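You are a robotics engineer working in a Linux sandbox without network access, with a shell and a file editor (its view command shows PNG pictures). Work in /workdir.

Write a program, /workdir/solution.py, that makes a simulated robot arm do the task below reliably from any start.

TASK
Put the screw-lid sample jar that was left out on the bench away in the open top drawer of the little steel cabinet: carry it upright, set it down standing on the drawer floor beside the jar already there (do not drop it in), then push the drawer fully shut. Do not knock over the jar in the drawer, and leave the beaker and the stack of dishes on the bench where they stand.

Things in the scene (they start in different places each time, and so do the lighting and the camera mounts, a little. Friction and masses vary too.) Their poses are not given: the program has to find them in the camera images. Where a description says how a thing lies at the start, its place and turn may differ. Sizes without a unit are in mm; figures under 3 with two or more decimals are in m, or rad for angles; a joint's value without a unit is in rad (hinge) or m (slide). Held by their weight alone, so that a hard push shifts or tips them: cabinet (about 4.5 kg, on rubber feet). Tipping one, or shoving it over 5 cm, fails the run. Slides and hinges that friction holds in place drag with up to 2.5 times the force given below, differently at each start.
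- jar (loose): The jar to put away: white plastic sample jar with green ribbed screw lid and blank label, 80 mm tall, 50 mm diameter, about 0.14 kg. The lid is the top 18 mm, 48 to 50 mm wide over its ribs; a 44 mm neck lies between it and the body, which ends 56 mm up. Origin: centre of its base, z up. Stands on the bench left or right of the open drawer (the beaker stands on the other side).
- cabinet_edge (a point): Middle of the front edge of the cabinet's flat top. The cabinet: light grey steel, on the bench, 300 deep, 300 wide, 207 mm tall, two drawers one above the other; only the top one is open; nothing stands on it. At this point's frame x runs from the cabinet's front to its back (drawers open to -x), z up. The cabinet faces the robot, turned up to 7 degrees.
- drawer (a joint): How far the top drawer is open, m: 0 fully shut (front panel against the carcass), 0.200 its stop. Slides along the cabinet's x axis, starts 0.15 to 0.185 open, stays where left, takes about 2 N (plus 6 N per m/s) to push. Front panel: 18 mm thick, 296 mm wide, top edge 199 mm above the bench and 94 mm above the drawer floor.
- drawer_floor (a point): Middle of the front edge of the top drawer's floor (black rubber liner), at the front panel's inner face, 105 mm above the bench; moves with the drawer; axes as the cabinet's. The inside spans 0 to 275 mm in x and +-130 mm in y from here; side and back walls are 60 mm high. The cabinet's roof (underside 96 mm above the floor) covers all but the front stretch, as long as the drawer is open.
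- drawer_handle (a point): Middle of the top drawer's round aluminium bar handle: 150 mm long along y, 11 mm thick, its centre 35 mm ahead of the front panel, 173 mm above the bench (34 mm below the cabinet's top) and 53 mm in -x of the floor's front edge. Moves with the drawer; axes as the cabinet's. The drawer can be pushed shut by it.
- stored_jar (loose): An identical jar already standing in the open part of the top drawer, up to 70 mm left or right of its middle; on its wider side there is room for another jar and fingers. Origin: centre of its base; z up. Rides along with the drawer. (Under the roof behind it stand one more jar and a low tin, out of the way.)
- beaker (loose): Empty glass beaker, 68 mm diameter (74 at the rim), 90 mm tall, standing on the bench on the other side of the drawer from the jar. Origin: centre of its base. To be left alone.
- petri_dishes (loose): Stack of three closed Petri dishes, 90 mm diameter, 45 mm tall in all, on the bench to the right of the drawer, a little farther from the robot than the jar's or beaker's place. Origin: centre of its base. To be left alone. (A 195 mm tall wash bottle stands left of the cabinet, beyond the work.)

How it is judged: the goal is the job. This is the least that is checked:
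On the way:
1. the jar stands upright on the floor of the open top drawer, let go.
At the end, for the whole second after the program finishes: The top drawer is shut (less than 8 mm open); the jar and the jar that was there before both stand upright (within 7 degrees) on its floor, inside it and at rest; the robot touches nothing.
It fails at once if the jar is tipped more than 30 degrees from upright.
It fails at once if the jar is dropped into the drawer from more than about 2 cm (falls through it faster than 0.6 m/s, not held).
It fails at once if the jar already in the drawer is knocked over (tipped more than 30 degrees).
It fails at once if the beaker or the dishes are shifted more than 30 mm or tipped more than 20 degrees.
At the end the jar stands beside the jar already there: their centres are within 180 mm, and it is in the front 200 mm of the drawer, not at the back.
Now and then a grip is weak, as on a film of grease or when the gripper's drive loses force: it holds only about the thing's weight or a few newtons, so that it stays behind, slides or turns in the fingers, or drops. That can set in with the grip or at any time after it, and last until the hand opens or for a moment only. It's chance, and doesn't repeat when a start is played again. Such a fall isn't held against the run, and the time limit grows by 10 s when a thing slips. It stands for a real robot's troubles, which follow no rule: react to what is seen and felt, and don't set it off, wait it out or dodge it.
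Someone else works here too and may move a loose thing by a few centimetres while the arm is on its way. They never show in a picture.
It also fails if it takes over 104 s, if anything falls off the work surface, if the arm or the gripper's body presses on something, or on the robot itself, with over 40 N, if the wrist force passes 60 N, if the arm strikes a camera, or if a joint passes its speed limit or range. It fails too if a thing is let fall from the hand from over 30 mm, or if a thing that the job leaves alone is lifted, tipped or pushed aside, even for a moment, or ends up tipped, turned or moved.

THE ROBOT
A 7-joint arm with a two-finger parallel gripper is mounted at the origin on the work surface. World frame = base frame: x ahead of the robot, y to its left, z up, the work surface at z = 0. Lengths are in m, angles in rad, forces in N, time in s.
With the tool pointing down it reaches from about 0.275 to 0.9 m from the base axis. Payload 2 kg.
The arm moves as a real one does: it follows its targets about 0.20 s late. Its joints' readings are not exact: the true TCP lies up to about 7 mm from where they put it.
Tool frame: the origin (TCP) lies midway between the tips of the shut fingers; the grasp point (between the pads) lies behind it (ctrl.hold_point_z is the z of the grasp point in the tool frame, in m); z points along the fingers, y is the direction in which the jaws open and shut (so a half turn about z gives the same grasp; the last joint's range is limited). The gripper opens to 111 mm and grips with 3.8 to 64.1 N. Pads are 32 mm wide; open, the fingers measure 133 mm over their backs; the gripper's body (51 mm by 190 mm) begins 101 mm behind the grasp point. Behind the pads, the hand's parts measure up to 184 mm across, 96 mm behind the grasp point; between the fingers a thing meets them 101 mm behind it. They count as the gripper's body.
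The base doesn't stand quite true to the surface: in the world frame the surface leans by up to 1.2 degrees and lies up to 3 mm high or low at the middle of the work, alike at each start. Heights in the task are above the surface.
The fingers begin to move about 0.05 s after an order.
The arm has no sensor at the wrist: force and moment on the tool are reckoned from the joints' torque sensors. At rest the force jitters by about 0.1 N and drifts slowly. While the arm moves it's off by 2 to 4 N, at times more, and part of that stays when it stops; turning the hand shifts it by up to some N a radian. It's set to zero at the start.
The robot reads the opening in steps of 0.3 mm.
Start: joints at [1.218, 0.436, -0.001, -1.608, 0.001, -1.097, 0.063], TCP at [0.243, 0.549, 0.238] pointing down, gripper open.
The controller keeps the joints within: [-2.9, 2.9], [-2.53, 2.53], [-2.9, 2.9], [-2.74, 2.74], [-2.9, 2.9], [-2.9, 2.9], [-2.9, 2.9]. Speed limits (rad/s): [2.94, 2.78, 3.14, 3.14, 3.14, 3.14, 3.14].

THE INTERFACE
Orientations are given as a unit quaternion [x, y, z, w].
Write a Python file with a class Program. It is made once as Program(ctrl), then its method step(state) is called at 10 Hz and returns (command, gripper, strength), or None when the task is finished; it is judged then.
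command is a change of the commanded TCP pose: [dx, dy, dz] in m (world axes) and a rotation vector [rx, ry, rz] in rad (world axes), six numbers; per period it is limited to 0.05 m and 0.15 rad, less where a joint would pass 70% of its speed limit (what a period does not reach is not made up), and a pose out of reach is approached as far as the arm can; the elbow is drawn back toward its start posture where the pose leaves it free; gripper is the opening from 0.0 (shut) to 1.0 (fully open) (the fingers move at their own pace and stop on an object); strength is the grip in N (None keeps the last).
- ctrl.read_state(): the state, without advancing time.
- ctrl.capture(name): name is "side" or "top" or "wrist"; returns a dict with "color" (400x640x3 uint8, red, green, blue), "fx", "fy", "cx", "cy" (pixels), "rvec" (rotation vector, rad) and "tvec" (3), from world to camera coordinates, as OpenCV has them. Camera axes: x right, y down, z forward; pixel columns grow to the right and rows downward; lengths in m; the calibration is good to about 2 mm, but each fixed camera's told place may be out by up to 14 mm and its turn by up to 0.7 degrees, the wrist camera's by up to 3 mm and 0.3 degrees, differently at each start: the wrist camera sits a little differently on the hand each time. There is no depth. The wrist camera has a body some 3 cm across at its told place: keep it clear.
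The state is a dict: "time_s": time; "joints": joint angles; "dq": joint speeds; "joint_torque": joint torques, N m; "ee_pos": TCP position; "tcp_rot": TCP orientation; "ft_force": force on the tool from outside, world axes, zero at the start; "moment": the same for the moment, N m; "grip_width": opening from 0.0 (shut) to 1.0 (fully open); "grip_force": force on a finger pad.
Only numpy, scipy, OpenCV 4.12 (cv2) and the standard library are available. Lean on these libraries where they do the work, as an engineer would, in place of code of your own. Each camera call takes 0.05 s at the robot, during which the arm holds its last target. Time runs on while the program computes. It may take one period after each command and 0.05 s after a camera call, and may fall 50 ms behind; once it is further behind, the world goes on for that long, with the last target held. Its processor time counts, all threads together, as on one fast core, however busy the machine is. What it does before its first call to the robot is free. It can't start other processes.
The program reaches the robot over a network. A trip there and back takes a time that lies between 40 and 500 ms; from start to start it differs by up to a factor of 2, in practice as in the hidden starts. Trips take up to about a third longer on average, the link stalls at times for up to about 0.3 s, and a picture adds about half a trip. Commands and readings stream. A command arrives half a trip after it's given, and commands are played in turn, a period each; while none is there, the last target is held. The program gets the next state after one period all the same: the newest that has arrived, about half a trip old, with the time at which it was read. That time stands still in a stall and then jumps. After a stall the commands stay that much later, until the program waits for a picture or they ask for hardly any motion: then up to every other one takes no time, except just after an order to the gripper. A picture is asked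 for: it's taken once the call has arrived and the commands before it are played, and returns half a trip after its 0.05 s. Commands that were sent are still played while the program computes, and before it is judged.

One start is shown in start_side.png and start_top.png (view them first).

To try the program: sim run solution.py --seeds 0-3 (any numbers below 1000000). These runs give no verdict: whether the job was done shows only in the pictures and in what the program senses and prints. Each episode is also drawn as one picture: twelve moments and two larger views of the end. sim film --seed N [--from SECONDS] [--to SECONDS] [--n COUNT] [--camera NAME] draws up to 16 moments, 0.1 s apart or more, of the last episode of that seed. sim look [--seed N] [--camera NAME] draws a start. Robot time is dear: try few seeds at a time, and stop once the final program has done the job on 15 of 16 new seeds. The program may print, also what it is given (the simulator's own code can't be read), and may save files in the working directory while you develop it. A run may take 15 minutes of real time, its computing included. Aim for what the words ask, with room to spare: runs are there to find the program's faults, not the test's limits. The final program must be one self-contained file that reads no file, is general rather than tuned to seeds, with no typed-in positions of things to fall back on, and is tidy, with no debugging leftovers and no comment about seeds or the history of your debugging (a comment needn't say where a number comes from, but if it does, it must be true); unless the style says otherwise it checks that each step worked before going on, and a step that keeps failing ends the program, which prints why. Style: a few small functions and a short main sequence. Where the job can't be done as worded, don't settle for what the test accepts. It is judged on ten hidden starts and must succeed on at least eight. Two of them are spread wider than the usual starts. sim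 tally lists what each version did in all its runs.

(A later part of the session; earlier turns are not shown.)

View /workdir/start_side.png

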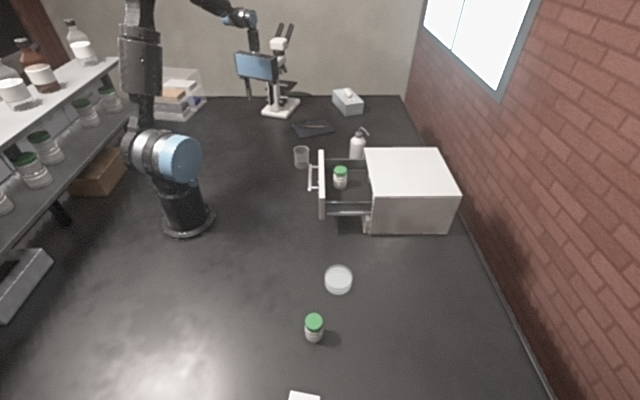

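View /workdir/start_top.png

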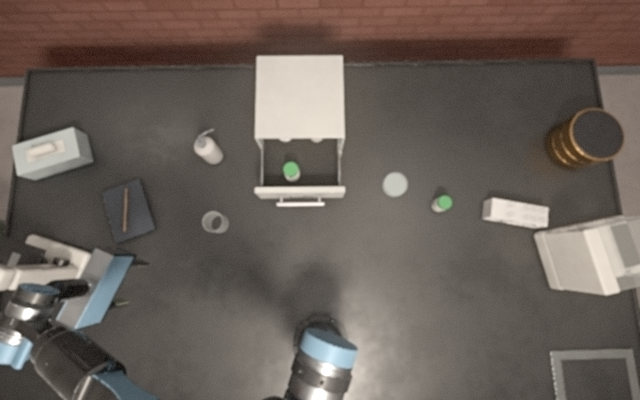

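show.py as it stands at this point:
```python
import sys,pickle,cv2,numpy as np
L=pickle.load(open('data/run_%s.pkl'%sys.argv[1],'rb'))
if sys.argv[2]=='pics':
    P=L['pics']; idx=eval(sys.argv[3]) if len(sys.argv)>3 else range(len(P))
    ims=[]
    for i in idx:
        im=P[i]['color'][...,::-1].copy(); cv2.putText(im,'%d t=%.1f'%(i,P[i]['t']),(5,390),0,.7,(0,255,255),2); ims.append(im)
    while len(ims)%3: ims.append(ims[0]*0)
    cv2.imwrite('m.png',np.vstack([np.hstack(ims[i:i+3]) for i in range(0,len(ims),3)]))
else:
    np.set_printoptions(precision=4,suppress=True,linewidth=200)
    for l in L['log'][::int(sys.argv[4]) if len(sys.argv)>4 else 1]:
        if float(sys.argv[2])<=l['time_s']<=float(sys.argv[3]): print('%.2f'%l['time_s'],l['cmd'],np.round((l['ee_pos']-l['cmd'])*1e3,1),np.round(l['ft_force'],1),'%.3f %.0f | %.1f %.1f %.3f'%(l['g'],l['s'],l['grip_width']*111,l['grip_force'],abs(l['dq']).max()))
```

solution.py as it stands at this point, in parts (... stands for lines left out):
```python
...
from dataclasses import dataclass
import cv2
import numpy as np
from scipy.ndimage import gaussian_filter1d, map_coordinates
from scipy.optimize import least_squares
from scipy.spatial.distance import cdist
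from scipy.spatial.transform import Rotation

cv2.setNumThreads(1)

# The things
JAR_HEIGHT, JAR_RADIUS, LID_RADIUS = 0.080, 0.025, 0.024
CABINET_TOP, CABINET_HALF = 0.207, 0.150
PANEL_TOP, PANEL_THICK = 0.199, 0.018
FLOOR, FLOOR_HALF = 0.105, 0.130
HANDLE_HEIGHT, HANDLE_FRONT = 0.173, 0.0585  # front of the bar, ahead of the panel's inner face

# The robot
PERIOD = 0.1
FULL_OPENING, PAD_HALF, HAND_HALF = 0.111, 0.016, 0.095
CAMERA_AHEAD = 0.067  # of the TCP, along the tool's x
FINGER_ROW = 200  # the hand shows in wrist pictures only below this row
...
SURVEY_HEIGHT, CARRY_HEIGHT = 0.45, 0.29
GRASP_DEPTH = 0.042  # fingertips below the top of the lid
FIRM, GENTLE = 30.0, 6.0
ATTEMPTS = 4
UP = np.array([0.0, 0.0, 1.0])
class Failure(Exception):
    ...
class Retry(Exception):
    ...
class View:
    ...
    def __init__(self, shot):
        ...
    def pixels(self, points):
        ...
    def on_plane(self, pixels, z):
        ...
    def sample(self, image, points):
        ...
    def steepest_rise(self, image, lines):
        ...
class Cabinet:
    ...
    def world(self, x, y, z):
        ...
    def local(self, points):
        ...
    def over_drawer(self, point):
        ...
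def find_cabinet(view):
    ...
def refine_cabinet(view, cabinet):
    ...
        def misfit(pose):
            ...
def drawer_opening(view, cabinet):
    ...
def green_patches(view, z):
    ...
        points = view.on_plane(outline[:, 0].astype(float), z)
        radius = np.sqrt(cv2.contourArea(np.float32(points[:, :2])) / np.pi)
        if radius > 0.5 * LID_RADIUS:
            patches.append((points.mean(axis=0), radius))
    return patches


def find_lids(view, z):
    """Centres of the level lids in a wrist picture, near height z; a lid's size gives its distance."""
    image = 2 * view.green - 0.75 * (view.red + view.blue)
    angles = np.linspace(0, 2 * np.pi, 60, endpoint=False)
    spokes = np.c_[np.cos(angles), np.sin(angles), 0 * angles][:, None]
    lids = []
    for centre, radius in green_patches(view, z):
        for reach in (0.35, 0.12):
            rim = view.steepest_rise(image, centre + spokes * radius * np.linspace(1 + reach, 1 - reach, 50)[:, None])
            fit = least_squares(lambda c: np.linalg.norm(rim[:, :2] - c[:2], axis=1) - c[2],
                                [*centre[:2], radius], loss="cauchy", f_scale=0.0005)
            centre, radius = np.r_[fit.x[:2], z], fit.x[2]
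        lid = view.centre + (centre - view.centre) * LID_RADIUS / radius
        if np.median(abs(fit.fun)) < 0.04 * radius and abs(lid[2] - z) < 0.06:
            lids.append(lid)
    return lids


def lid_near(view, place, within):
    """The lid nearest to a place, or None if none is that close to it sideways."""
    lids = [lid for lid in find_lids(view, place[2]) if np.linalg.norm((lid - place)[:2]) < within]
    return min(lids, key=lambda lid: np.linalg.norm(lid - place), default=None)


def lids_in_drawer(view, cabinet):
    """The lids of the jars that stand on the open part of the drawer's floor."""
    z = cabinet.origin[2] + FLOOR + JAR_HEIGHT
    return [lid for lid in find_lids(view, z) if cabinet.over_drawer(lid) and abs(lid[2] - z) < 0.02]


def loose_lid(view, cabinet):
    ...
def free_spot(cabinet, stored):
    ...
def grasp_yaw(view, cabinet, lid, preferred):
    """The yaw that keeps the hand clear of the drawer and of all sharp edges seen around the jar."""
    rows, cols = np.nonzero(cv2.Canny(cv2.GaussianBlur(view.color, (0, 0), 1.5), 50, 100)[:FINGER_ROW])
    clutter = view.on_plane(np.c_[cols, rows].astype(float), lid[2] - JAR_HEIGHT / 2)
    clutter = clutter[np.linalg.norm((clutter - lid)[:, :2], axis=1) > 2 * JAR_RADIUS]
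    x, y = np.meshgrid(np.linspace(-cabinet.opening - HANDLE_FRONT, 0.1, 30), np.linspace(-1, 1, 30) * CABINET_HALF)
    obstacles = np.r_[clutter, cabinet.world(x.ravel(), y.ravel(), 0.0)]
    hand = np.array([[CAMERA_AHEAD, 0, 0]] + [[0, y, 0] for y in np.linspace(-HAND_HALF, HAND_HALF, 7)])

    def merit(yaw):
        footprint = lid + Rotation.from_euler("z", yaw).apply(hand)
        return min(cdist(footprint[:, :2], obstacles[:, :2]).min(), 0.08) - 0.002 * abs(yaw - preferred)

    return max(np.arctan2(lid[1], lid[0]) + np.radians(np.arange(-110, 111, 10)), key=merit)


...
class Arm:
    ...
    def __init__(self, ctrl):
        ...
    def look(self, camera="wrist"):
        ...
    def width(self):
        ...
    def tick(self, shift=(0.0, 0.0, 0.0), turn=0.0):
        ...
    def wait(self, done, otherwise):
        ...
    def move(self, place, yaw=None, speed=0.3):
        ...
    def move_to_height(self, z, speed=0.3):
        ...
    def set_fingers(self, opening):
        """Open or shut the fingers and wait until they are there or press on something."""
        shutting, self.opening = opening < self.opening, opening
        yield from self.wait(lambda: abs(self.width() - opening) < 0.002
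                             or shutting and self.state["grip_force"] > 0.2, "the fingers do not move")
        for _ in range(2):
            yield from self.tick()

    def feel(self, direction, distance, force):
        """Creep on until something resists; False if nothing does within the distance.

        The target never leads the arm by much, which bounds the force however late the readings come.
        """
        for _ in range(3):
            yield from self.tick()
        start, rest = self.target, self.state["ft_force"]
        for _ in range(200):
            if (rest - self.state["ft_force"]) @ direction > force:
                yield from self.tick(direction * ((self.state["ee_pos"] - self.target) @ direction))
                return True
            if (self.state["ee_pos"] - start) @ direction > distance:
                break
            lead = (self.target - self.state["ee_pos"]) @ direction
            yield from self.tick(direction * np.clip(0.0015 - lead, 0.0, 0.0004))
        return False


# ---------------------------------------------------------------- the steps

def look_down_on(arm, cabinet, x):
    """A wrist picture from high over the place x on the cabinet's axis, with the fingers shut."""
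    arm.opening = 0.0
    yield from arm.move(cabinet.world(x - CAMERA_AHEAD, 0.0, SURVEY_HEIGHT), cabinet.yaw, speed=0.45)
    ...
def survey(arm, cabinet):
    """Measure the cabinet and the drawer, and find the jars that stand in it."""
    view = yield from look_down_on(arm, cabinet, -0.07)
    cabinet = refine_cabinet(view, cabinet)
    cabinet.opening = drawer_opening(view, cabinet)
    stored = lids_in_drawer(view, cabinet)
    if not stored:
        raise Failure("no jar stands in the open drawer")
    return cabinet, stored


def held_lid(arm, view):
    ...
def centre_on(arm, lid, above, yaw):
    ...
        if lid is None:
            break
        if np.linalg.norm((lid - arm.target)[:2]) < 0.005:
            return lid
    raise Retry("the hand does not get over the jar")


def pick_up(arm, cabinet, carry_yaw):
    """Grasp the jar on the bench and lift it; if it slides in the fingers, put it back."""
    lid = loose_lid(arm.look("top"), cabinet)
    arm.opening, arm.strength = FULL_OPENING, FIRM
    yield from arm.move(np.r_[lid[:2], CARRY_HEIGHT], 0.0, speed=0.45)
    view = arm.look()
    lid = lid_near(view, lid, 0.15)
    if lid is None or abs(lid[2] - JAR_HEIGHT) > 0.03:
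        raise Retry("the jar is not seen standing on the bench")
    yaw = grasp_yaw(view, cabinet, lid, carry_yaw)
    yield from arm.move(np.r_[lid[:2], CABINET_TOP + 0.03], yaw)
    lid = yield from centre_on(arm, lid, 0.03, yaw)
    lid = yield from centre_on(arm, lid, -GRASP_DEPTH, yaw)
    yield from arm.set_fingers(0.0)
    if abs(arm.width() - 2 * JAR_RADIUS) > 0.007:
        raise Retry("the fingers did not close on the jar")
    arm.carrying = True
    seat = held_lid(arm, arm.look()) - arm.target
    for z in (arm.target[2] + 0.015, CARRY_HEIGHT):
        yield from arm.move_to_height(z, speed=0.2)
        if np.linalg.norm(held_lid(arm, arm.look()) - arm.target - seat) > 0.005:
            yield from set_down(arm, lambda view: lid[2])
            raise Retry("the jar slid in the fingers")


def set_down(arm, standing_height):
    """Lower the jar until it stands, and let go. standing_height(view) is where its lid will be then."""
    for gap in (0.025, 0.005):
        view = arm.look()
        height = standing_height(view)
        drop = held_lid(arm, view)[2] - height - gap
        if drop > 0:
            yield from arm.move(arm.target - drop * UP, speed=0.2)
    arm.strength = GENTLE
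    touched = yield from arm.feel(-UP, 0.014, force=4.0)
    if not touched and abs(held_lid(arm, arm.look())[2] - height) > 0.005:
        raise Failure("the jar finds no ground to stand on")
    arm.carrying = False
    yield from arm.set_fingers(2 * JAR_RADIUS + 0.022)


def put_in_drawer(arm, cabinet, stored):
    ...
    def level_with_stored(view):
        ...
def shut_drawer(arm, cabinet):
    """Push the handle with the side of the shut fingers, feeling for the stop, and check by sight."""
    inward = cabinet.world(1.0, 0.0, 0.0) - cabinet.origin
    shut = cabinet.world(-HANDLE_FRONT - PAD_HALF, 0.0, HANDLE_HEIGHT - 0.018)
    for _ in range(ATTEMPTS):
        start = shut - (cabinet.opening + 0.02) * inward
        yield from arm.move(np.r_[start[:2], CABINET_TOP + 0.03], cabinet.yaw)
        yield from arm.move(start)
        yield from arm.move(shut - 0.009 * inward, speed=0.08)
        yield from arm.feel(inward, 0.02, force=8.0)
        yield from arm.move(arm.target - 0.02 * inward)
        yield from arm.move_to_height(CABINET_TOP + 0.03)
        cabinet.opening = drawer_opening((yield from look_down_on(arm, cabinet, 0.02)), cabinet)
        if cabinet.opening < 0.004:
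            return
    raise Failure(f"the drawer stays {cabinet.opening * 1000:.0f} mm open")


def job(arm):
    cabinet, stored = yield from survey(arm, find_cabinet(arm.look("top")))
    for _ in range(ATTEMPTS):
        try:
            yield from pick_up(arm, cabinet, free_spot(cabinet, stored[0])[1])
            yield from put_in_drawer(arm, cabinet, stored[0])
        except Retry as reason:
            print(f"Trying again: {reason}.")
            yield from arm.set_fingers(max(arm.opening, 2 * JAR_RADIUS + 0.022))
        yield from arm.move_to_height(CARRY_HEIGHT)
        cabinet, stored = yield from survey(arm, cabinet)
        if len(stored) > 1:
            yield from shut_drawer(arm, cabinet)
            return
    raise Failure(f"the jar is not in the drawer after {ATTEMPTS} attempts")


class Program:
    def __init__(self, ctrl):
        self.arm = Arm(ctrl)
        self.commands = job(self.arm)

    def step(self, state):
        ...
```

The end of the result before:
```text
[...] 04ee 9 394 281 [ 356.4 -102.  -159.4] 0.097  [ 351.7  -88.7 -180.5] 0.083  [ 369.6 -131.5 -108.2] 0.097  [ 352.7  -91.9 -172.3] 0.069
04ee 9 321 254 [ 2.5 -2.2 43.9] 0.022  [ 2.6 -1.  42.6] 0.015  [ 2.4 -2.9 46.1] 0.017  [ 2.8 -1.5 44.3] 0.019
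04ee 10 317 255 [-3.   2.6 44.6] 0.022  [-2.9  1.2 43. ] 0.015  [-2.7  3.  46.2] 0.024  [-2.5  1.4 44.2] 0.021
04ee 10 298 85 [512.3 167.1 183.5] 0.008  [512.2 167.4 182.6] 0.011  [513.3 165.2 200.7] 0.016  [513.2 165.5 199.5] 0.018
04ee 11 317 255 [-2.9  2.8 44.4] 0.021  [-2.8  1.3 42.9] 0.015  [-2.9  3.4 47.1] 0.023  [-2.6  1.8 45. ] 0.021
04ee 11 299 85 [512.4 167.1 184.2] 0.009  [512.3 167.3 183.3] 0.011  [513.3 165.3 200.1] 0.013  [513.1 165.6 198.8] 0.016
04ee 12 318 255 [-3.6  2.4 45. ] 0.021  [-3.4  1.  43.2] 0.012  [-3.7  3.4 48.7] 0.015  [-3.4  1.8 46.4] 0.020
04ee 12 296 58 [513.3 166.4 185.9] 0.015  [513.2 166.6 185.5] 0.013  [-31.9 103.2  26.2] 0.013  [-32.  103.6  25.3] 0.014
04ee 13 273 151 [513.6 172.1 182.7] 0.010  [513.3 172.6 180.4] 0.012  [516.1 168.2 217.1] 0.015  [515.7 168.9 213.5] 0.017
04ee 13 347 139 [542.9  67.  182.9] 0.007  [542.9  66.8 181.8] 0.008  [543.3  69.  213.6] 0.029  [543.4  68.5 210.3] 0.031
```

```bash
cd /workdir; cat > ed.py <<'E'
import re
s=open('solution.py').read()
def sub(a,b):
    global s
    assert s.count(a)==1,a
    s=s.replace(a,b)
def fn(name,new):
    global s
    m=re.search(r'^( *)def %s\(.*?(?=\n+(\1)?(def|class|# ---) |\Z)'%name,s,re.S|re.M); s=s[:m.start()]+new.strip('\n')+s[m.end():]
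if __name__=='__main__':
  exec(open('/dev/stdin').read()); open('solution.py','w').write(s.rstrip('\n')+'\n')
E
python3 ed.py <<'E'
sub("JAR_HEIGHT, JAR_RADIUS, LID_RADIUS = 0.080, 0.025, 0.024","JAR_HEIGHT, JAR_RADIUS = 0.080, 0.025\nLID_RADIUS, LID_SIDE = 0.024, 0.015  # as the green part shows in pictures")
fn('find_lids','''
def find_lids(view, z):
    """Tops of the level lids near height z in a wrist picture; a lid's size gives its distance."""
    greenness = view.green - (view.red + view.blue) / 2
    angles = np.linspace(0, 2 * np.pi, 60, endpoint=False)
    spokes = np.c_[np.cos(angles), np.sin(angles), 0 * angles][:, None] * np.linspace(1.35, 0.65, 60)[:, None]
    lids = []
    for centre, radius in green_patches(view, z):
        outline = view.pixels(view.steepest_rise(greenness, centre + radius * spokes))

        def misfit(lid):
            slices = [view.on_plane(outline, lid[2] - depth) - lid for depth in np.linspace(0, LID_SIDE, 4)]
            return np.linalg.norm(np.array(slices)[..., :2], axis=-1).min(axis=0) - LID_RADIUS

        guess = view.centre + (centre - view.centre) * LID_RADIUS / radius
        fit = least_squares(misfit, guess, loss="cauchy", f_scale=0.0006, max_nfev=30)
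        if np.median(abs(fit.fun)) < 0.001 and abs(fit.x[2] - z) < 0.06:
            lids.append(fit.x)
    return lids
''')
sub("abs(lid[2] - z) < 0.02]","abs(lid[2] - z) < 0.025]")
fn('loose_lid','''
def loose_lid(views, cabinet):
    """Rough place of the lid on the bench that is nearest to the drawer, from the first view that has one."""
    for view in views:
        places = [centre for centre, _ in green_patches(view, JAR_HEIGHT)
                  if not cabinet.over_drawer(view.on_plane(view.pixels(centre), FLOOR + JAR_HEIGHT))
                  and 0.275 < np.linalg.norm(centre[:2]) < 0.9 and centre[0] > 0]
        if places:
            return min(places, key=lambda place: np.linalg.norm(place - cabinet.world(-cabinet.opening, 0, 0)))
    raise Failure("no jar is in sight on the bench within reach")
''')
sub('''    rows, cols = np.nonzero(cv2.Canny(cv2.GaussianBlur(view.color, (0, 0), 1.5), 50, 100)[:FINGER_ROW])
''','''    grey = cv2.GaussianBlur(np.uint8(view.green[:FINGER_ROW]), (0, 0), 1.5)
    shadowless = np.maximum(grey, cv2.medianBlur(grey, 101))
    rows, cols = np.nonzero(cv2.Canny(shadowless, 40, 80))
''')
sub("0.002 * abs(yaw - preferred)","0.002 * (abs(yaw) + abs(yaw - preferred))")
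fn('feel','''
    def feel(self, direction, distance, force):
        """Creep on until something resists or holds the arm up; False if nothing does within the distance.

        The target never leads the arm by much, which bounds the force however late the readings come.
        """
        for _ in range(3):
            yield from self.tick()
        start, rest = self.target, self.state["ft_force"]
        progress = []
        while not progress or progress[-1] < distance:
            progress.append((self.state["ee_pos"] - start) @ direction)
            lead = (self.target - self.state["ee_pos"]) @ direction
            stalled = len(progress) > 20 and progress[-1] - progress[-20] < 0.0003
            if stalled or (rest - self.state["ft_force"]) @ direction > force:
                yield from self.tick(-lead * direction)
                return True
            yield from self.tick(direction * np.clip(0.0018 - lead, 0.0, 0.0004))
        return False
''')
sub("    return cabinet, stored\n","    return cabinet, stored, view\n")
sub("def pick_up(arm, cabinet, carry_yaw):","def pick_up(arm, cabinet, lid, carry_yaw):")
sub('''    lid = loose_lid(arm.look("top"), cabinet)\n''','')
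sub("- seat) > 0.005","- seat) > 0.007")
sub("(0.025, 0.005)","(0.025, 0.006)")
sub("-UP, 0.014,","-UP, 0.015,")
sub("HANDLE_HEIGHT - 0.018","HANDLE_HEIGHT - 0.025")
sub("shut - 0.009 * inward","shut - 0.007 * inward")
sub("force=8.0","force=6.0")
sub("    inward = cabinet.world(1.0","    arm.strength = FIRM\n    inward = cabinet.world(1.0")
fn('job','''
def job(arm):
    cabinet, stored, view = yield from survey(arm, find_cabinet(arm.look("top")))
    for _ in range(ATTEMPTS):
        try:
            lid = loose_lid((arm.look("top"), view), cabinet)
            yield from pick_up(arm, cabinet, lid, free_spot(cabinet, stored[0])[1])
            yield from put_in_drawer(arm, cabinet, stored[0])
        except Retry as reason:
            print(f"Trying again: {reason}.")
            yield from arm.set_fingers(max(arm.opening, 2 * JAR_RADIUS + 0.022))
        yield from arm.move_to_height(CARRY_HEIGHT)
        cabinet, stored, view = yield from survey(arm, cabinet)
        if len(stored) > 1:
            yield from shut_drawer(arm, cabinet)
            return
    raise Failure(f"the jar is not in the drawer after {ATTEMPTS} attempts")
''')
E
cat solution.py tail.py > dev.py; sim run dev.py --seeds 2-7
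```

```text
seed 2: ran (61.14 s)
  peaks (forces smoothed over 0.04 s; joint_speed as a share of its limit): {'wrist_N': 12.62, 'joint_speed': 0.57}; upsets: ['jar was moved 19 mm at 10.5 s']
  printed:
      3.9 refine_cabinet (array([ 0.6651,  0.0414, -0.0001]), np.float64(-0.094), 'd', array([-0.0282, -0.0013, -0.0001]))
      3.9 drawer_opening 0.17
      3.9 lids_in_drawer [-0.0828 -0.049   0.1778]
      7.4 grasp_yaw (np.float64(0.67), array([ 0.4654, -0.2887,  0.0653]))
     16.6 held_lid (array([-0.0006, -0.    ,  0.0409]), np.float64(0.0725))
     18.2 held_lid (array([-0.0005, -0.    ,  0.0409]), np.float64(0.0875))
     21.4 held_lid (array([-0.0005,  0.0001,  0.0409]), np.float64(0.3309))
     25.3 lids_in_drawer [-0.0798 -0.0467  0.1804]
     25.3 held_lid (array([0.0006, 0.0017, 0.0406]), np.float64(0.3306))
     28.5 held_lid (array([0.0004, 0.0014, 0.0413]), np.float64(0.2068))
     33.6 feel True 4.1 mm 3.5 s
     38.6 refine_cabinet (array([ 0.6648,  0.0416, -0.0005]), np.float64(-0.096), 'd', array([-0.0003,  0.0002, -0.0003]))
     38.6 drawer_opening 0.1698
     38.6 lids_in_drawer [-0.0868  0.0511  0.1828 -0.082  -0.049   0.179 ]
     53.4 feel True 10.5 mm 6.4 s
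     57.7 drawer_opening -0.0005
    Done: the jar is put away and the drawer is shut.
    /workdir/data/run_04bfdfcf.pkl
seed 3: ran (61.02 s)
  peaks (forces smoothed over 0.04 s; joint_speed as a share of its limit): {'wrist_N': 11.34, 'joint_speed': 0.49}; upsets: ['jar was moved 25 mm at 6.7 s']
  printed:
      4.0 refine_cabinet (array([0.6956, 0.0179, 0.0011]), np.float64(0.023), 'd', array([-0.0144,  0.0079,  0.0011]))
      4.0 drawer_opening 0.1523
      4.0 lids_in_drawer [-0.0676 -0.0282  0.1852]
      7.1 grasp_yaw (np.float64(-1.3), array([0.4815, 0.3431, 0.0824]))
     14.8 held_lid (array([ 0.0012, -0.0007,  0.0434]), np.float64(0.082))
     16.4 held_lid (array([ 0.0015, -0.0005,  0.0432]), np.float64(0.0967))
     19.5 held_lid (array([ 0.0014, -0.0007,  0.0433]), np.float64(0.3333))
     22.7 lids_in_drawer [-0.066  -0.0305  0.1844]
     22.7 held_lid (array([ 0.001 , -0.0003,  0.0423]), np.float64(0.3323))
     25.5 held_lid (array([ 0.0011, -0.0004,  0.0428]), np.float64(0.2106))
     35.1 feel False 16.9 mm 8.0 s
     35.1 held_lid (array([ 0.0012, -0.0009,  0.0544]), np.float64(0.185))
     40.5 refine_cabinet (array([0.6955, 0.018 , 0.0011]), np.float64(0.024), 'd', array([-0.0001,  0.0001, -0.    ]))
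     40.5 drawer_opening 0.1525
     40.5 lids_in_drawer [-0.0766  0.0659  0.1851 -0.0677 -0.0282  0.1858]
     53.8 feel True 8.6 mm 5.6 s
     57.9 drawer_opening -0.0008
    Done: the jar is put away and the drawer is shut.
    /workdir/data/run_04ce2960.pkl
seed 4: ran (63.66 s)
  peaks (forces smoothed over 0.04 s; joint_speed as a share of its limit): {'wrist_N': 12.01, 'joint_speed': 0.5}
  printed:
      4.4 refine_cabinet (array([ 0.6688, -0.0592, -0.0036]), np.float64(-0.094), 'd', array([ 0.0069,  0.0053, -0.0036]))
      4.4 drawer_opening 0.1702
      4.4 lids_in_drawer [-0.1014  0.0405  0.1816]
      8.4 grasp_yaw (np.float64(1.19), array([ 0.4634, -0.4161,  0.066 ]))
     16.6 held_lid (array([-0.0006,  0.0004,  0.0414]), np.float64(0.068))
     18.4 held_lid (array([-0.0006,  0.0003,  0.0416]), np.float64(0.0832))
     21.8 held_lid (array([-0.0009,  0.0003,  0.041 ]), np.float64(0.331))
     25.3 lids_in_drawer [-0.1032  0.0391  0.1853]
     25.3 held_lid (array([-0.0007,  0.0001,  0.041 ]), np.float64(0.331))
     28.4 held_lid (array([-0.0014,  0.0001,  0.0405]), np.float64(0.2058))
     36.3 feel True 9.5 mm 6.1 s
     41.3 refine_cabinet (array([ 0.6688, -0.0593, -0.0037]), np.float64(-0.093), 'd', array([ 0.    , -0.0001, -0.0001]))
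     41.3 drawer_opening 0.1702
     41.3 lids_in_drawer [-0.1018  0.0404  0.1818 -0.085  -0.0564  0.1805]
     55.6 feel True 8.5 mm 5.8 s
     60.1 drawer_opening -0.0005
    Done: the jar is put away and the drawer is shut.
    /workdir/data/run_047fbe94.pkl
seed 5: ran (61.96 s)
  peaks (forces smoothed over 0.04 s; joint_speed as a share of its limit): {'wrist_N': 11.87, 'joint_speed': 0.5}
  printed:
      3.5 refine_cabinet (array([0.6834, 0.1107, 0.0002]), np.float64(-0.048), 'd', array([-0.0033,  0.0015,  0.0002]))
      3.5 drawer_opening 0.1505
      3.5 lids_in_drawer [-0.0278  0.032   0.1806]
      6.9 grasp_yaw (np.float64(2.55), array([0.4047, 0.2935, 0.0738]))
     16.3 held_lid (array([ 0.0006, -0.0001,  0.0407]), np.float64(0.0776))
     18.0 held_lid (array([ 0.0007, -0.    ,  0.0408]), np.float64(0.0926))
     21.3 held_lid (array([ 0.0005, -0.0002,  0.0402]), np.float64(0.3302))
     24.9 lids_in_drawer [-0.0299  0.0346  0.1812]
     24.9 held_lid (array([ 0.    , -0.0002,  0.0393]), np.float64(0.3293))
     28.1 held_lid (array([ 0.0001, -0.0003,  0.0395]), np.float64(0.2068))
     35.6 feel True 8.1 mm 5.7 s
     40.8 refine_cabinet (array([0.6834, 0.1107, 0.0001]), np.float64(-0.048), 'd', array([-0.    , -0.    , -0.0001]))
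     40.8 drawer_opening 0.1505
     40.8 lids_in_drawer [-0.0729 -0.0652  0.1792 -0.0274  0.0322  0.1792]
     53.9 feel True 6.7 mm 4.9 s
     58.4 drawer_opening -0.001
    Done: the jar is put away and the drawer is shut.
    /workdir/data/run_04a773a8.pkl
seed 6: ran (57.2 s)
  peaks (forces smoothed over 0.04 s; joint_speed as a share of its limit): {'wrist_N': 10.51, 'joint_speed': 0.5}
  printed:
      4.3 refine_cabinet (array([ 0.6681, -0.0282,  0.0015]), np.float64(-0.025), 'd', array([-0.0069,  0.0068,  0.0015]))
      4.3 drawer_opening 0.1833
      4.3 lids_in_drawer [-0.0995  0.0298  0.182 ]
      7.6 grasp_yaw (np.float64(0.04), array([0.5199, 0.3284, 0.0793]))
     14.2 held_lid (array([0.0005, 0.    , 0.0427]), np.float64(0.0833))
     15.8 held_lid (array([0.0005, 0.0001, 0.0426]), np.float64(0.0982))
     18.8 held_lid (array([0.0003, 0.0001, 0.0415]), np.float64(0.3315))
     22.6 lids_in_drawer [-0.0988  0.0283  0.1859]
     22.6 held_lid (array([0.0003, 0.0004, 0.0414]), np.float64(0.3314))
     25.5 held_lid (array([0.0003, 0.0008, 0.0423]), np.float64(0.2129))
     31.2 feel True 7.1 mm 4.2 s
     35.9 refine_cabinet (array([ 0.6681, -0.0282,  0.0014]), np.float64(-0.024), 'd', array([-0.0001,  0.    , -0.0001]))
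     35.9 drawer_opening 0.183
     35.9 lids_in_drawer [-0.0987  0.0297  0.1831 -0.0927 -0.0622  0.1815]
     50.0 feel True 9.6 mm 6.0 s
     54.1 drawer_opening -0.001
    Done: the jar is put away and the drawer is shut.
    /workdir/data/run_04cdf125.pkl
seed 7: ran (108.57 s)
  peaks (forces smoothed over 0.04 s; joint_speed as a share of its limit): {'wrist_N': 14.15, 'joint_speed': 0.47}
  printed:
      3.4 refine_cabinet (array([0.6866, 0.1352, 0.0015]), np.float64(-0.057), 'd', array([-0.0163,  0.0018,  0.0015]))
      3.4 drawer_opening 0.1597
      3.4 lids_in_drawer [-0.0705 -0.0691  0.1819]
      6.7 grasp_yaw (np.float64(2.28), array([0.4007, 0.3408, 0.0823]))
     16.1 held_lid (array([-0.0013, -0.0002,  0.0427]), np.float64(0.0795))
     17.7 held_lid (array([-0.0012, -0.0002,  0.0285]), np.float64(0.0802))
     17.7 held_lid (array([-0.0013, -0.0002,  0.0286]), np.float64(0.0803))
     17.7 held_lid (array([-0.0013, -0.0002,  0.0286]), np.float64(0.0803))
     20.5 feel True -0.3 mm 2.9 s
    Trying again: the jar slid in the fingers.
     27.3 refine_cabinet (array([0.6866, 0.1353, 0.0014]), np.float64(-0.059), 'd', array([-0.    ,  0.0001, -0.0001]))
     27.3 drawer_opening 0.1597
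     27.3 lids_in_drawer [-0.0703 -0.0694  0.1819]
     30.5 grasp_yaw (np.float64(2.28), array([0.3993, 0.3398, 0.0822]))
     39.3 held_lid (array([-0.0013, -0.0001,  0.0423]), np.float64(0.0793))
     40.8 held_lid (array([-0.0012, -0.0001,  0.0283]), np.float64(0.0804))
     40.8 held_lid (array([-0.0013, -0.0001,  0.0285]), np.float64(0.0805))
     40.8 held_lid (array([-0.0012, -0.0002,  0.0281]), np.float64(0.0801))
     43.7 feel True -0.1 mm 2.9 s
    Trying again: the jar slid in the fingers.
     50.8 refine_cabinet (array([0.6865, 0.1353, 0.0013]), np.float64(-0.059), 'd', array([-0.,  0., -0.]))
     50.8 drawer_opening 0.1597
     50.8 lids_in_drawer [-0.0702 -0.0691  0.1849]
     54.0 grasp_yaw (np.float64(2.28), array([0.3982, 0.3387, 0.0821]))
     63.3 held_lid (array([-0.0012, -0.0006,  0.0416]), np.float64(0.079))
     64.9 held_lid (array([-0.0011, -0.0005,  0.042 ]), np.float64(0.0944))
     68.0 held_lid (array([-0.0012, -0.0006,  0.0414]), np.float64(0.3314))
     74.6 lids_in_drawer [-0.0673 -0.0703  0.1828]
     74.6 held_lid (array([ 0.0022, -0.0001,  0.0428]), np.float64(0.3328))
     77.6 held_lid (array([ 0.0022, -0.0008,  0.0437]), np.float64(0.21))
     82.1 feel True 3.8 mm 2.9 s
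     86.8 refine_cabinet (array([0.6864, 0.1353, 0.0012]), np.float64(-0.057), 'd', array([-0.0001, -0.    , -0.0001]))
     86.8 drawer_opening 0.1592
     86.8 lids_in_drawer [-0.081   0.0442  0.186  -0.0699 -0.0689  0.1835]
    100.9 feel True 9.1 mm 6.0 s
    105.3 drawer_opening -0.0008
    Done: the jar is put away and the drawer is shut.
    /workdir/data/run_04ddee18.pkl
seed 2 drawn, picture: /workdir/pics/film_11_2.png
seed 3 drawn, picture: /workdir/pics/film_11_3.png
seed 4 drawn, picture: /workdir/pics/film_11_4.png
seed 5 drawn, picture: /workdir/pics/film_11_5.png
seed 6 drawn, picture: /workdir/pics/film_11_6.png
seed 7 drawn, picture: /workdir/pics/film_11_7.png
6 run
```

```bash
cd /workdir; python3 show.py 04ddee18 14.5 24 2; echo; python3 show.py 04ddee18 38 41.5 2; echo;python3 show.py 04ddee18 62 66 2; echo; python3 show.py 04ce2960 25 37 3;  echo; python3 show.py 04cdf125 44 51 3; python3 show.py 04a773a8 pics "[1,3,4,5,9,11,12,13,15]"
```

View /workdir/m.png

```text
14.56 [0.4011 0.3371 0.0367] [0.3 0.4 1.3] [-2.7 -0.5  1. ] 0.111 30 | 111.1 0.0 0.023
15.42 [0.4011 0.3371 0.0367] [0.3 0.5 0.4] [-2.5 -1.3  0.1] 0.000 30 | 111.1 0.0 0.003
15.62 [0.4011 0.3371 0.0367] [0.3 0.5 0.3] [-2.7 -1.4  0.2] 0.000 30 | 111.1 0.0 0.004
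15.82 [0.4011 0.3371 0.0367] [0.4 0.5 0.4] [-2.8 -1.3  0.2] 0.000 30 | 70.4 0.0 0.014
16.02 [0.4011 0.3371 0.0367] [0.4 0.5 0.4] [-2.5 -1.1  0.8] 0.000 30 | 49.4 30.0 0.012
16.87 [0.4011 0.3371 0.0389] [ 0.2  0.5 -1.9] [-2.  -0.8  0.4] 0.000 30 | 49.9 4.1 0.003
17.07 [0.4011 0.3371 0.0495] [  0.2   0.5 -12.4] [-2.3 -0.7  0.3] 0.000 30 | 49.9 4.1 0.003
17.25 [0.4011 0.3371 0.0517] [  0.1   0.4 -14.6] [-2.  -0.7  0.1] 0.000 30 | 49.9 4.1 0.014
17.46 [0.4011 0.3371 0.0517] [ -0.6  -0.4 -11.2] [-2.2 -0.4 -2.5] 0.000 30 | 49.9 4.1 0.093
17.67 [0.4011 0.3371 0.0517] [ 0.5  0.7 -1.1] [-1.7  0.6 -1.1] 0.000 30 | 49.6 4.1 0.050
19.73 [0.4011 0.3371 0.0517] [0.3 0.5 0.4] [-1.6  0.9 -0.8] 0.000 6 | 49.6 4.1 0.002
19.91 [0.4011 0.3371 0.0513] [0.3 0.5 0.8] [-1.6  0.8 -0.8] 0.000 6 | 49.4 6.0 0.002
20.12 [0.4011 0.3371 0.0505] [0.2 0.4 1.6] [-1.5  1.2 -0.8] 0.000 6 | 49.4 6.0 0.007
20.32 [0.4011 0.3371 0.0503] [0.2 0.4 1.8] [-1.1  1.3  1.7] 0.000 6 | 49.4 6.0 0.010
20.52 [0.4011 0.3371 0.052 ] [ 0.2  0.3 -0.1] [-3.3  0.5 11. ] 0.000 6 | 49.4 6.0 0.009
20.68 [0.4011 0.3371 0.052 ] [ 0.2  0.3 -0.3] [-3.1  0.7 12.9] 0.072 6 | 49.6 6.0 0.006
20.92 [0.4011 0.3371 0.052 ] [ 0.2  0.3 -0.5] [-3.1  0.8 12.6] 0.072 6 | 49.6 6.0 0.006
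21.11 [0.4011 0.3371 0.052 ] [-0.   0.3 -0.6] [-2.3  0.7 -0.5] 0.072 6 | 68.8 0.0 0.009
21.32 [0.4011 0.3371 0.052 ] [-0.3 -0.1 -0.5] [-2.2  0.6  0. ] 0.072 6 | 71.9 0.0 0.008
21.52 [0.4011 0.3371 0.052 ] [-0.1  0.1 -0.3] [-2.2  0.8 -0.1] 0.072 6 | 71.9 0.0 0.008
21.73 [0.4011 0.3371 0.052 ] [0.1 0.3 0.2] [-2.1  0.6 -0.4] 0.072 6 | 71.9 0.0 0.005
21.93 [0.4011 0.3371 0.0656] [  0.2   0.4 -13.3] [-1.8  0.8 -0.5] 0.072 6 | 71.9 0.0 0.005
22.02 [0.4011 0.3371 0.1034] [  0.2   0.4 -51. ] [-1.9  0.8 -0.5] 0.072 6 | 71.9 0.0 0.006
22.30 [0.4011 0.3371 0.1567] [   0.1    0.3 -103.8] [-1.9  0.7 -1. ] 0.072 6 | 71.9 0.0 0.043
22.51 [0.4011 0.3371 0.2132] [  -0.6   -0.2 -148. ] [-1.7  1.4 -2.1] 0.072 6 | 71.9 0.0 0.267
22.73 [0.4011 0.3371 0.2601] [  -0.     0.8 -155.4] [-0.2  0.7 -2.1] 0.072 6 | 71.9 0.0 0.505
22.93 [0.4011 0.3371 0.2865] [   0.4    1.4 -129.9] [-2.4  0.5 -0.5] 0.072 6 | 71.9 0.0 0.627
23.12 [0.4011 0.3371 0.29  ] [  0.7   1.7 -80. ] [-2.5  1.3 -0.7] 0.072 6 | 71.9 0.0 0.605
23.32 [0.4011 0.3371 0.29  ] [  0.8   1.2 -33. ] [-1.9  0.  -2. ] 0.072 6 | 71.9 0.0 0.438
23.52 [0.4011 0.3371 0.29  ] [ 0.5  1.1 -5. ] [-3.6  1.  -2.4] 0.072 6 | 71.9 0.0 0.164
23.72 [0.4018 0.3362 0.2908] [-0.8  1.4 -1.5] [-1.7  1.3 -3.3] 0.000 6 | 71.9 0.0 0.033
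23.93 [0.4073 0.3291 0.2967] [-6.1  8.2 -6.8] [-1.6  1.5 -3.5] 0.000 6 | 71.9 0.0 0.008

38.57 [0.4001 0.3361 0.037 ] [0.2 0.5 0.4] [-1.8  1.4 -0.6] 0.000 30 | 111.1 0.0 0.004
38.75 [0.4001 0.3361 0.037 ] [0.3 0.5 0.4] [-1.5  1.5 -0.5] 0.000 30 | 111.1 0.0 0.003
38.96 [0.4001 0.3361 0.037 ] [0.4 0.5 0.4] [-1.6  1.7 -0.6] 0.000 30 | 65.4 0.0 0.016
39.17 [0.4001 0.3361 0.037 ] [0.4 0.6 0.3] [-1.2  1.5 -0.4] 0.000 30 | 49.4 30.0 0.017
39.98 [0.4001 0.3361 0.0392] [ 0.2  0.5 -1.9] [-1.2  1.9 -0.5] 0.000 30 | 49.9 4.9 0.004
40.17 [0.4001 0.3361 0.0498] [  0.2   0.5 -12.5] [-1.2  2.1 -0.4] 0.000 30 | 49.9 4.9 0.004
40.38 [0.4001 0.3361 0.052 ] [ -0.    0.2 -14.6] [-0.9  2.  -1.1] 0.000 30 | 49.9 4.9 0.025
40.56 [0.4001 0.3361 0.052 ] [ -0.5  -0.4 -11.3] [-1.4  1.5 -3.4] 0.000 30 | 49.9 4.9 0.089
40.77 [0.4001 0.3361 0.052 ] [ 0.5  0.7 -1.1] [-1.4  0.  -2.5] 0.000 30 | 49.6 4.9 0.048

62.48 [0.3988 0.3353 0.0374] [0.3 0.6 0.3] [-1.1  1.   0.7] 0.000 30 | 111.1 0.0 0.004
62.69 [0.3988 0.3353 0.0374] [0.4 0.5 0.4] [-1.   1.   0.6] 0.000 30 | 111.1 0.0 0.002
62.88 [0.3988 0.3353 0.0374] [0.3 0.5 0.4] [-1.1  0.8  0.7] 0.000 30 | 88.8 0.0 0.010
63.09 [0.3988 0.3353 0.0374] [0.3 0.4 0.3] [-1.   1.1  1. ] 0.000 30 | 49.4 30.0 0.015
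63.26 [0.3988 0.3353 0.0374] [0.3 0.4 0.4] [-1.   1.   1.2] 0.000 30 | 49.4 30.0 0.018
64.09 [0.3988 0.3353 0.0449] [ 0.3  0.4 -7.1] [-0.7  0.8  1.7] 0.000 30 | 49.4 30.0 0.002
64.30 [0.3988 0.3353 0.0524] [  0.3   0.4 -14.6] [-0.6  0.8  1.7] 0.000 30 | 49.4 30.0 0.003
64.49 [0.3988 0.3353 0.0524] [ -0.7  -0.2 -14. ] [-0.8  1.5 -1.1] 0.000 30 | 49.4 30.0 0.066
64.70 [0.3988 0.3353 0.0524] [ 0.1  0.3 -4.6] [-1.6  1.6 -2.6] 0.000 30 | 49.4 30.0 0.087
64.88 [0.3988 0.3353 0.0524] [0.6 0.9 0.4] [-2.2  1.2 -3.4] 0.000 30 | 49.4 30.0 0.018
65.69 [0.3988 0.3353 0.0589] [ 0.2  0.4 -6.1] [-2.   0.4 -2.5] 0.000 30 | 49.4 30.0 0.004
65.89 [0.3988 0.3353 0.0775] [  0.2   0.5 -24.7] [-2.1  0.4 -2.6] 0.000 30 | 49.4 30.0 0.005

25.18 [0.6181 0.0795 0.1678] [-0.1 -0.  17.6] [-1.1 -2.3 -2.5] 0.000 30 | 49.4 30.0 0.228
25.48 [0.6181 0.0795 0.1678] [0.3 0.5 1.7] [-1.2 -2.9 -2.7] 0.000 30 | 49.4 30.0 0.032
26.38 [0.6181 0.0795 0.1545] [ 0.2  0.3 13.3] [-1.3 -2.5 -2.9] 0.000 30 | 49.4 30.0 0.002
26.69 [0.6181 0.0795 0.1475] [ 0.6  0.5 19.6] [-1.1 -2.4 -2.9] 0.000 30 | 49.4 30.0 0.055
26.99 [0.6181 0.0795 0.1475] [0.  0.4 5. ] [ 0.  -2.7 -2.7] 0.000 30 | 49.4 30.0 0.076
27.29 [0.6181 0.0795 0.1475] [0.3 0.4 0.3] [-1.  -3.6 -2.7] 0.000 6 | 49.4 30.0 0.008
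27.55 [0.6181 0.0795 0.1467] [0.2 0.4 0.7] [-1.4 -3.4 -3.1] 0.000 6 | 49.6 6.0 0.009
27.87 [0.6181 0.0795 0.1458] [0.2 0.3 2. ] [-1.9 -4.4 -2.3] 0.000 6 | 49.6 6.0 0.009
28.12 [0.6181 0.0795 0.1457] [0.2 0.4 1.7] [-2.8 -4.4 -1.4] 0.000 6 | 49.6 6.0 0.010
28.47 [0.6181 0.0795 0.1451] [0.3 0.4 1.7] [-2.6 -4.3 -1.3] 0.000 6 | 49.6 6.0 0.006
28.73 [0.6181 0.0795 0.1447] [0.3 0.4 1.7] [-2.4 -4.3 -1.2] 0.000 6 | 49.6 6.0 0.006
29.08 [0.6181 0.0795 0.1438] [0.3 0.4 1.6] [-2.  -3.9 -1.1] 0.000 6 | 49.6 6.0 0.008
29.39 [0.6181 0.0795 0.1433] [0.2 0.4 1.7] [-2.4 -3.9 -0.9] 0.000 6 | 49.6 6.0 0.005
29.67 [0.6181 0.0795 0.1426] [0.3 0.4 1.5] [-1.4 -3.4 -0.7] 0.000 6 | 49.6 6.0 0.007
29.99 [0.6181 0.0795 0.1419] [0.2 0.4 1.7] [-1.5 -3.3 -0.2] 0.000 6 | 49.6 6.0 0.004
30.28 [0.6181 0.0795 0.1414] [0.3 0.4 1.4] [-1.5 -3.5  0.1] 0.000 6 | 49.6 6.0 0.005
30.54 [0.6181 0.0795 0.1405] [0.2 0.4 1.7] [-1.4 -3.8 -0.5] 0.000 6 | 49.6 6.0 0.003
30.87 [0.6181 0.0795 0.14  ] [0.3 0.4 1.5] [-1.7 -3.4 -0.2] 0.000 6 | 49.6 6.0 0.006
31.18 [0.6181 0.0795 0.1391] [0.2 0.3 1.6] [-1.4 -3.3  0.1] 0.000 6 | 49.6 6.0 0.003
31.48 [0.6181 0.0795 0.1386] [0.2 0.4 1.6] [-1.5 -3.1  0. ] 0.000 6 | 49.9 6.0 0.008
31.79 [0.6181 0.0795 0.1379] [0.2 0.3 1.5] [-1.8 -3.4  0.2] 0.000 6 | 49.9 6.0 0.004
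32.08 [0.6181 0.0795 0.1374] [0.2 0.4 1.5] [-1.6 -3.1  0.1] 0.000 6 | 49.9 6.0 0.006
32.37 [0.6181 0.0795 0.1367] [0.3 0.4 1.5] [-2.1 -3.4 -0.3] 0.000 6 | 49.9 6.0 0.005
32.67 [0.6181 0.0795 0.1359] [0.2 0.4 1.6] [-2.4 -3.5 -0.1] 0.000 6 | 49.9 6.0 0.006
32.99 [0.6181 0.0795 0.1354] [0.3 0.4 1.5] [-2.  -3.3  0.3] 0.000 6 | 49.9 6.0 0.007
33.21 [0.6181 0.0795 0.1347] [0.2 0.4 1.6] [-2.1 -2.9  0.4] 0.000 6 | 49.9 6.0 0.005
33.54 [0.6181 0.0795 0.1341] [0.2 0.4 1.6] [-2.  -3.1  0.1] 0.000 6 | 49.9 6.0 0.007
33.88 [0.6181 0.0795 0.1334] [0.2 0.4 1.6] [-2.3 -2.7 -0.2] 0.000 6 | 49.9 6.0 0.005
34.18 [0.6181 0.0795 0.1329] [0.3 0.4 1.6] [-2.  -2.5 -0.1] 0.000 6 | 49.9 6.0 0.004
34.48 [0.6181 0.0795 0.1322] [0.2 0.4 1.5] [-1.9 -2.  -0.4] 0.000 6 | 49.9 6.0 0.005
34.76 [0.6181 0.0795 0.1315] [0.2 0.4 1.6] [-1.6 -2.2 -0.6] 0.000 6 | 49.9 6.0 0.003
35.09 [0.6181 0.0795 0.1309] [0.3 0.4 1.5] [-1.8 -2.4 -0.6] 0.000 6 | 49.9 6.0 0.005
35.98 [0.6181 0.0795 0.1306] [0.2 0.4 0.3] [-1.4 -2.7  0. ] 0.072 6 | 49.9 6.0 0.005
36.26 [0.6181 0.0795 0.1306] [0.7 0.5 0.3] [-0.9 -2.6 -0.9] 0.072 6 | 67.7 0.0 0.004
36.54 [0.6181 0.0795 0.1306] [0.7 0.5 0.3] [-0.8 -2.6 -0.9] 0.072 6 | 71.9 0.0 0.003
36.88 [0.6181 0.0795 0.1634] [  0.7   0.4 -32.6] [-0.8 -2.6 -0.7] 0.072 6 | 71.9 0.0 0.003

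44.03 [ 0.5866 -0.0262  0.1494] [-1.   0.4  0.2] [-2.3 -3.8  3.1] 0.000 30 | 0.5 1.4 0.022
44.35 [ 0.5866 -0.0262  0.1494] [-0.   0.4  0.2] [-2.7 -3.6  2.5] 0.000 30 | 0.5 1.4 0.012
44.63 [ 0.5878 -0.0262  0.1494] [-0.9  0.4  0.2] [-2.5 -3.5  3. ] 0.000 30 | 0.5 1.5 0.006
44.95 [ 0.5888 -0.0263  0.1494] [-1.7  0.5  0. ] [-2.3 -3.3  3. ] 0.000 30 | 0.5 1.4 0.007
45.25 [ 0.589  -0.0263  0.1494] [-1.4  0.5  0.3] [-2.  -3.  -0.7] 0.000 30 | 0.5 1.4 0.008
45.49 [ 0.59   -0.0263  0.1494] [-1.3  0.5  0.3] [-2.  -3.1 -0.8] 0.000 30 | 0.5 1.4 0.010
45.83 [ 0.5909 -0.0263  0.1494] [-1.6  0.5  0.3] [-1.9 -3.1 -1.2] 0.000 30 | 0.5 1.4 0.010
46.14 [ 0.5917 -0.0263  0.1494] [-1.3  0.5  0.3] [-2.4 -2.6 -0.8] 0.000 30 | 0.5 1.4 0.010
46.40 [ 0.5928 -0.0264  0.1494] [-1.7  0.5  0.4] [-2.6 -2.6 -1. ] 0.000 30 | 0.5 1.4 0.006
46.74 [ 0.5934 -0.0264  0.1494] [-1.3  0.4  0.3] [-2.8 -2.5 -1.2] 0.000 30 | 0.5 1.4 0.008
47.03 [ 0.5945 -0.0264  0.1494] [-1.5  0.5  0.3] [-3.  -3.  -1.4] 0.000 30 | 0.5 1.4 0.006
47.35 [ 0.5952 -0.0264  0.1494] [-1.3  0.4  0.3] [-2.7 -2.8 -1.7] 0.000 30 | 0.5 1.4 0.006
47.64 [ 0.5963 -0.0264  0.1494] [-1.5  0.4  0.3] [-2.7 -3.2 -0.9] 0.000 30 | 0.5 1.4 0.006
47.92 [ 0.5971 -0.0265  0.1494] [-1.6  0.4  0.3] [-2.5 -3.6 -0.6] 0.000 30 | 0.5 1.4 0.008
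48.24 [ 0.5973 -0.0265  0.1494] [-1.3  0.4  0.2] [-4.7 -2.9  1.3] 0.000 30 | 0.5 2.4 0.007
48.54 [ 0.5979 -0.0265  0.1494] [-1.8  0.4  0.2] [-6.4 -2.2  2.6] 0.000 30 | 0.5 3.2 0.004
48.78 [ 0.5979 -0.0265  0.1494] [-1.8  0.4  0.2] [-7.2 -2.2  2.8] 0.000 30 | 0.5 3.5 0.006
49.12 [ 0.5979 -0.0265  0.1494] [-1.8  0.4  0.2] [-8.  -1.9  3.8] 0.000 30 | 0.5 4.1 0.004
49.44 [ 0.5979 -0.0265  0.1494] [-1.8  0.5  0.1] [-8.3 -1.9  4.3] 0.000 30 | 0.5 4.2 0.005
49.73 [ 0.5979 -0.0265  0.1494] [-1.8  0.4  0.1] [-8.4 -1.9  4.7] 0.000 30 | 0.5 4.3 0.005
50.02 [ 0.5961 -0.0264  0.1494] [-0.   0.4  0.1] [-8.7 -1.8  5.2] 0.000 30 | 0.5 4.4 0.002
50.34 [ 0.5791 -0.026   0.1494] [17.  -0.   0.1] [-8.7 -1.6  5.4] 0.000 30 | 0.5 4.4 0.004
50.65 [ 0.5761 -0.026   0.1494] [19.7 -0.2 -0.2] [ 0.7 -3.   0.5] 0.000 30 | 0.5 0.2 0.120
50.92 [ 0.5761 -0.026   0.1494] [ 4.1 -0.1  0.7] [ 2.9 -3.7 -1.6] 0.000 30 | 0.5 0.0 0.093
```

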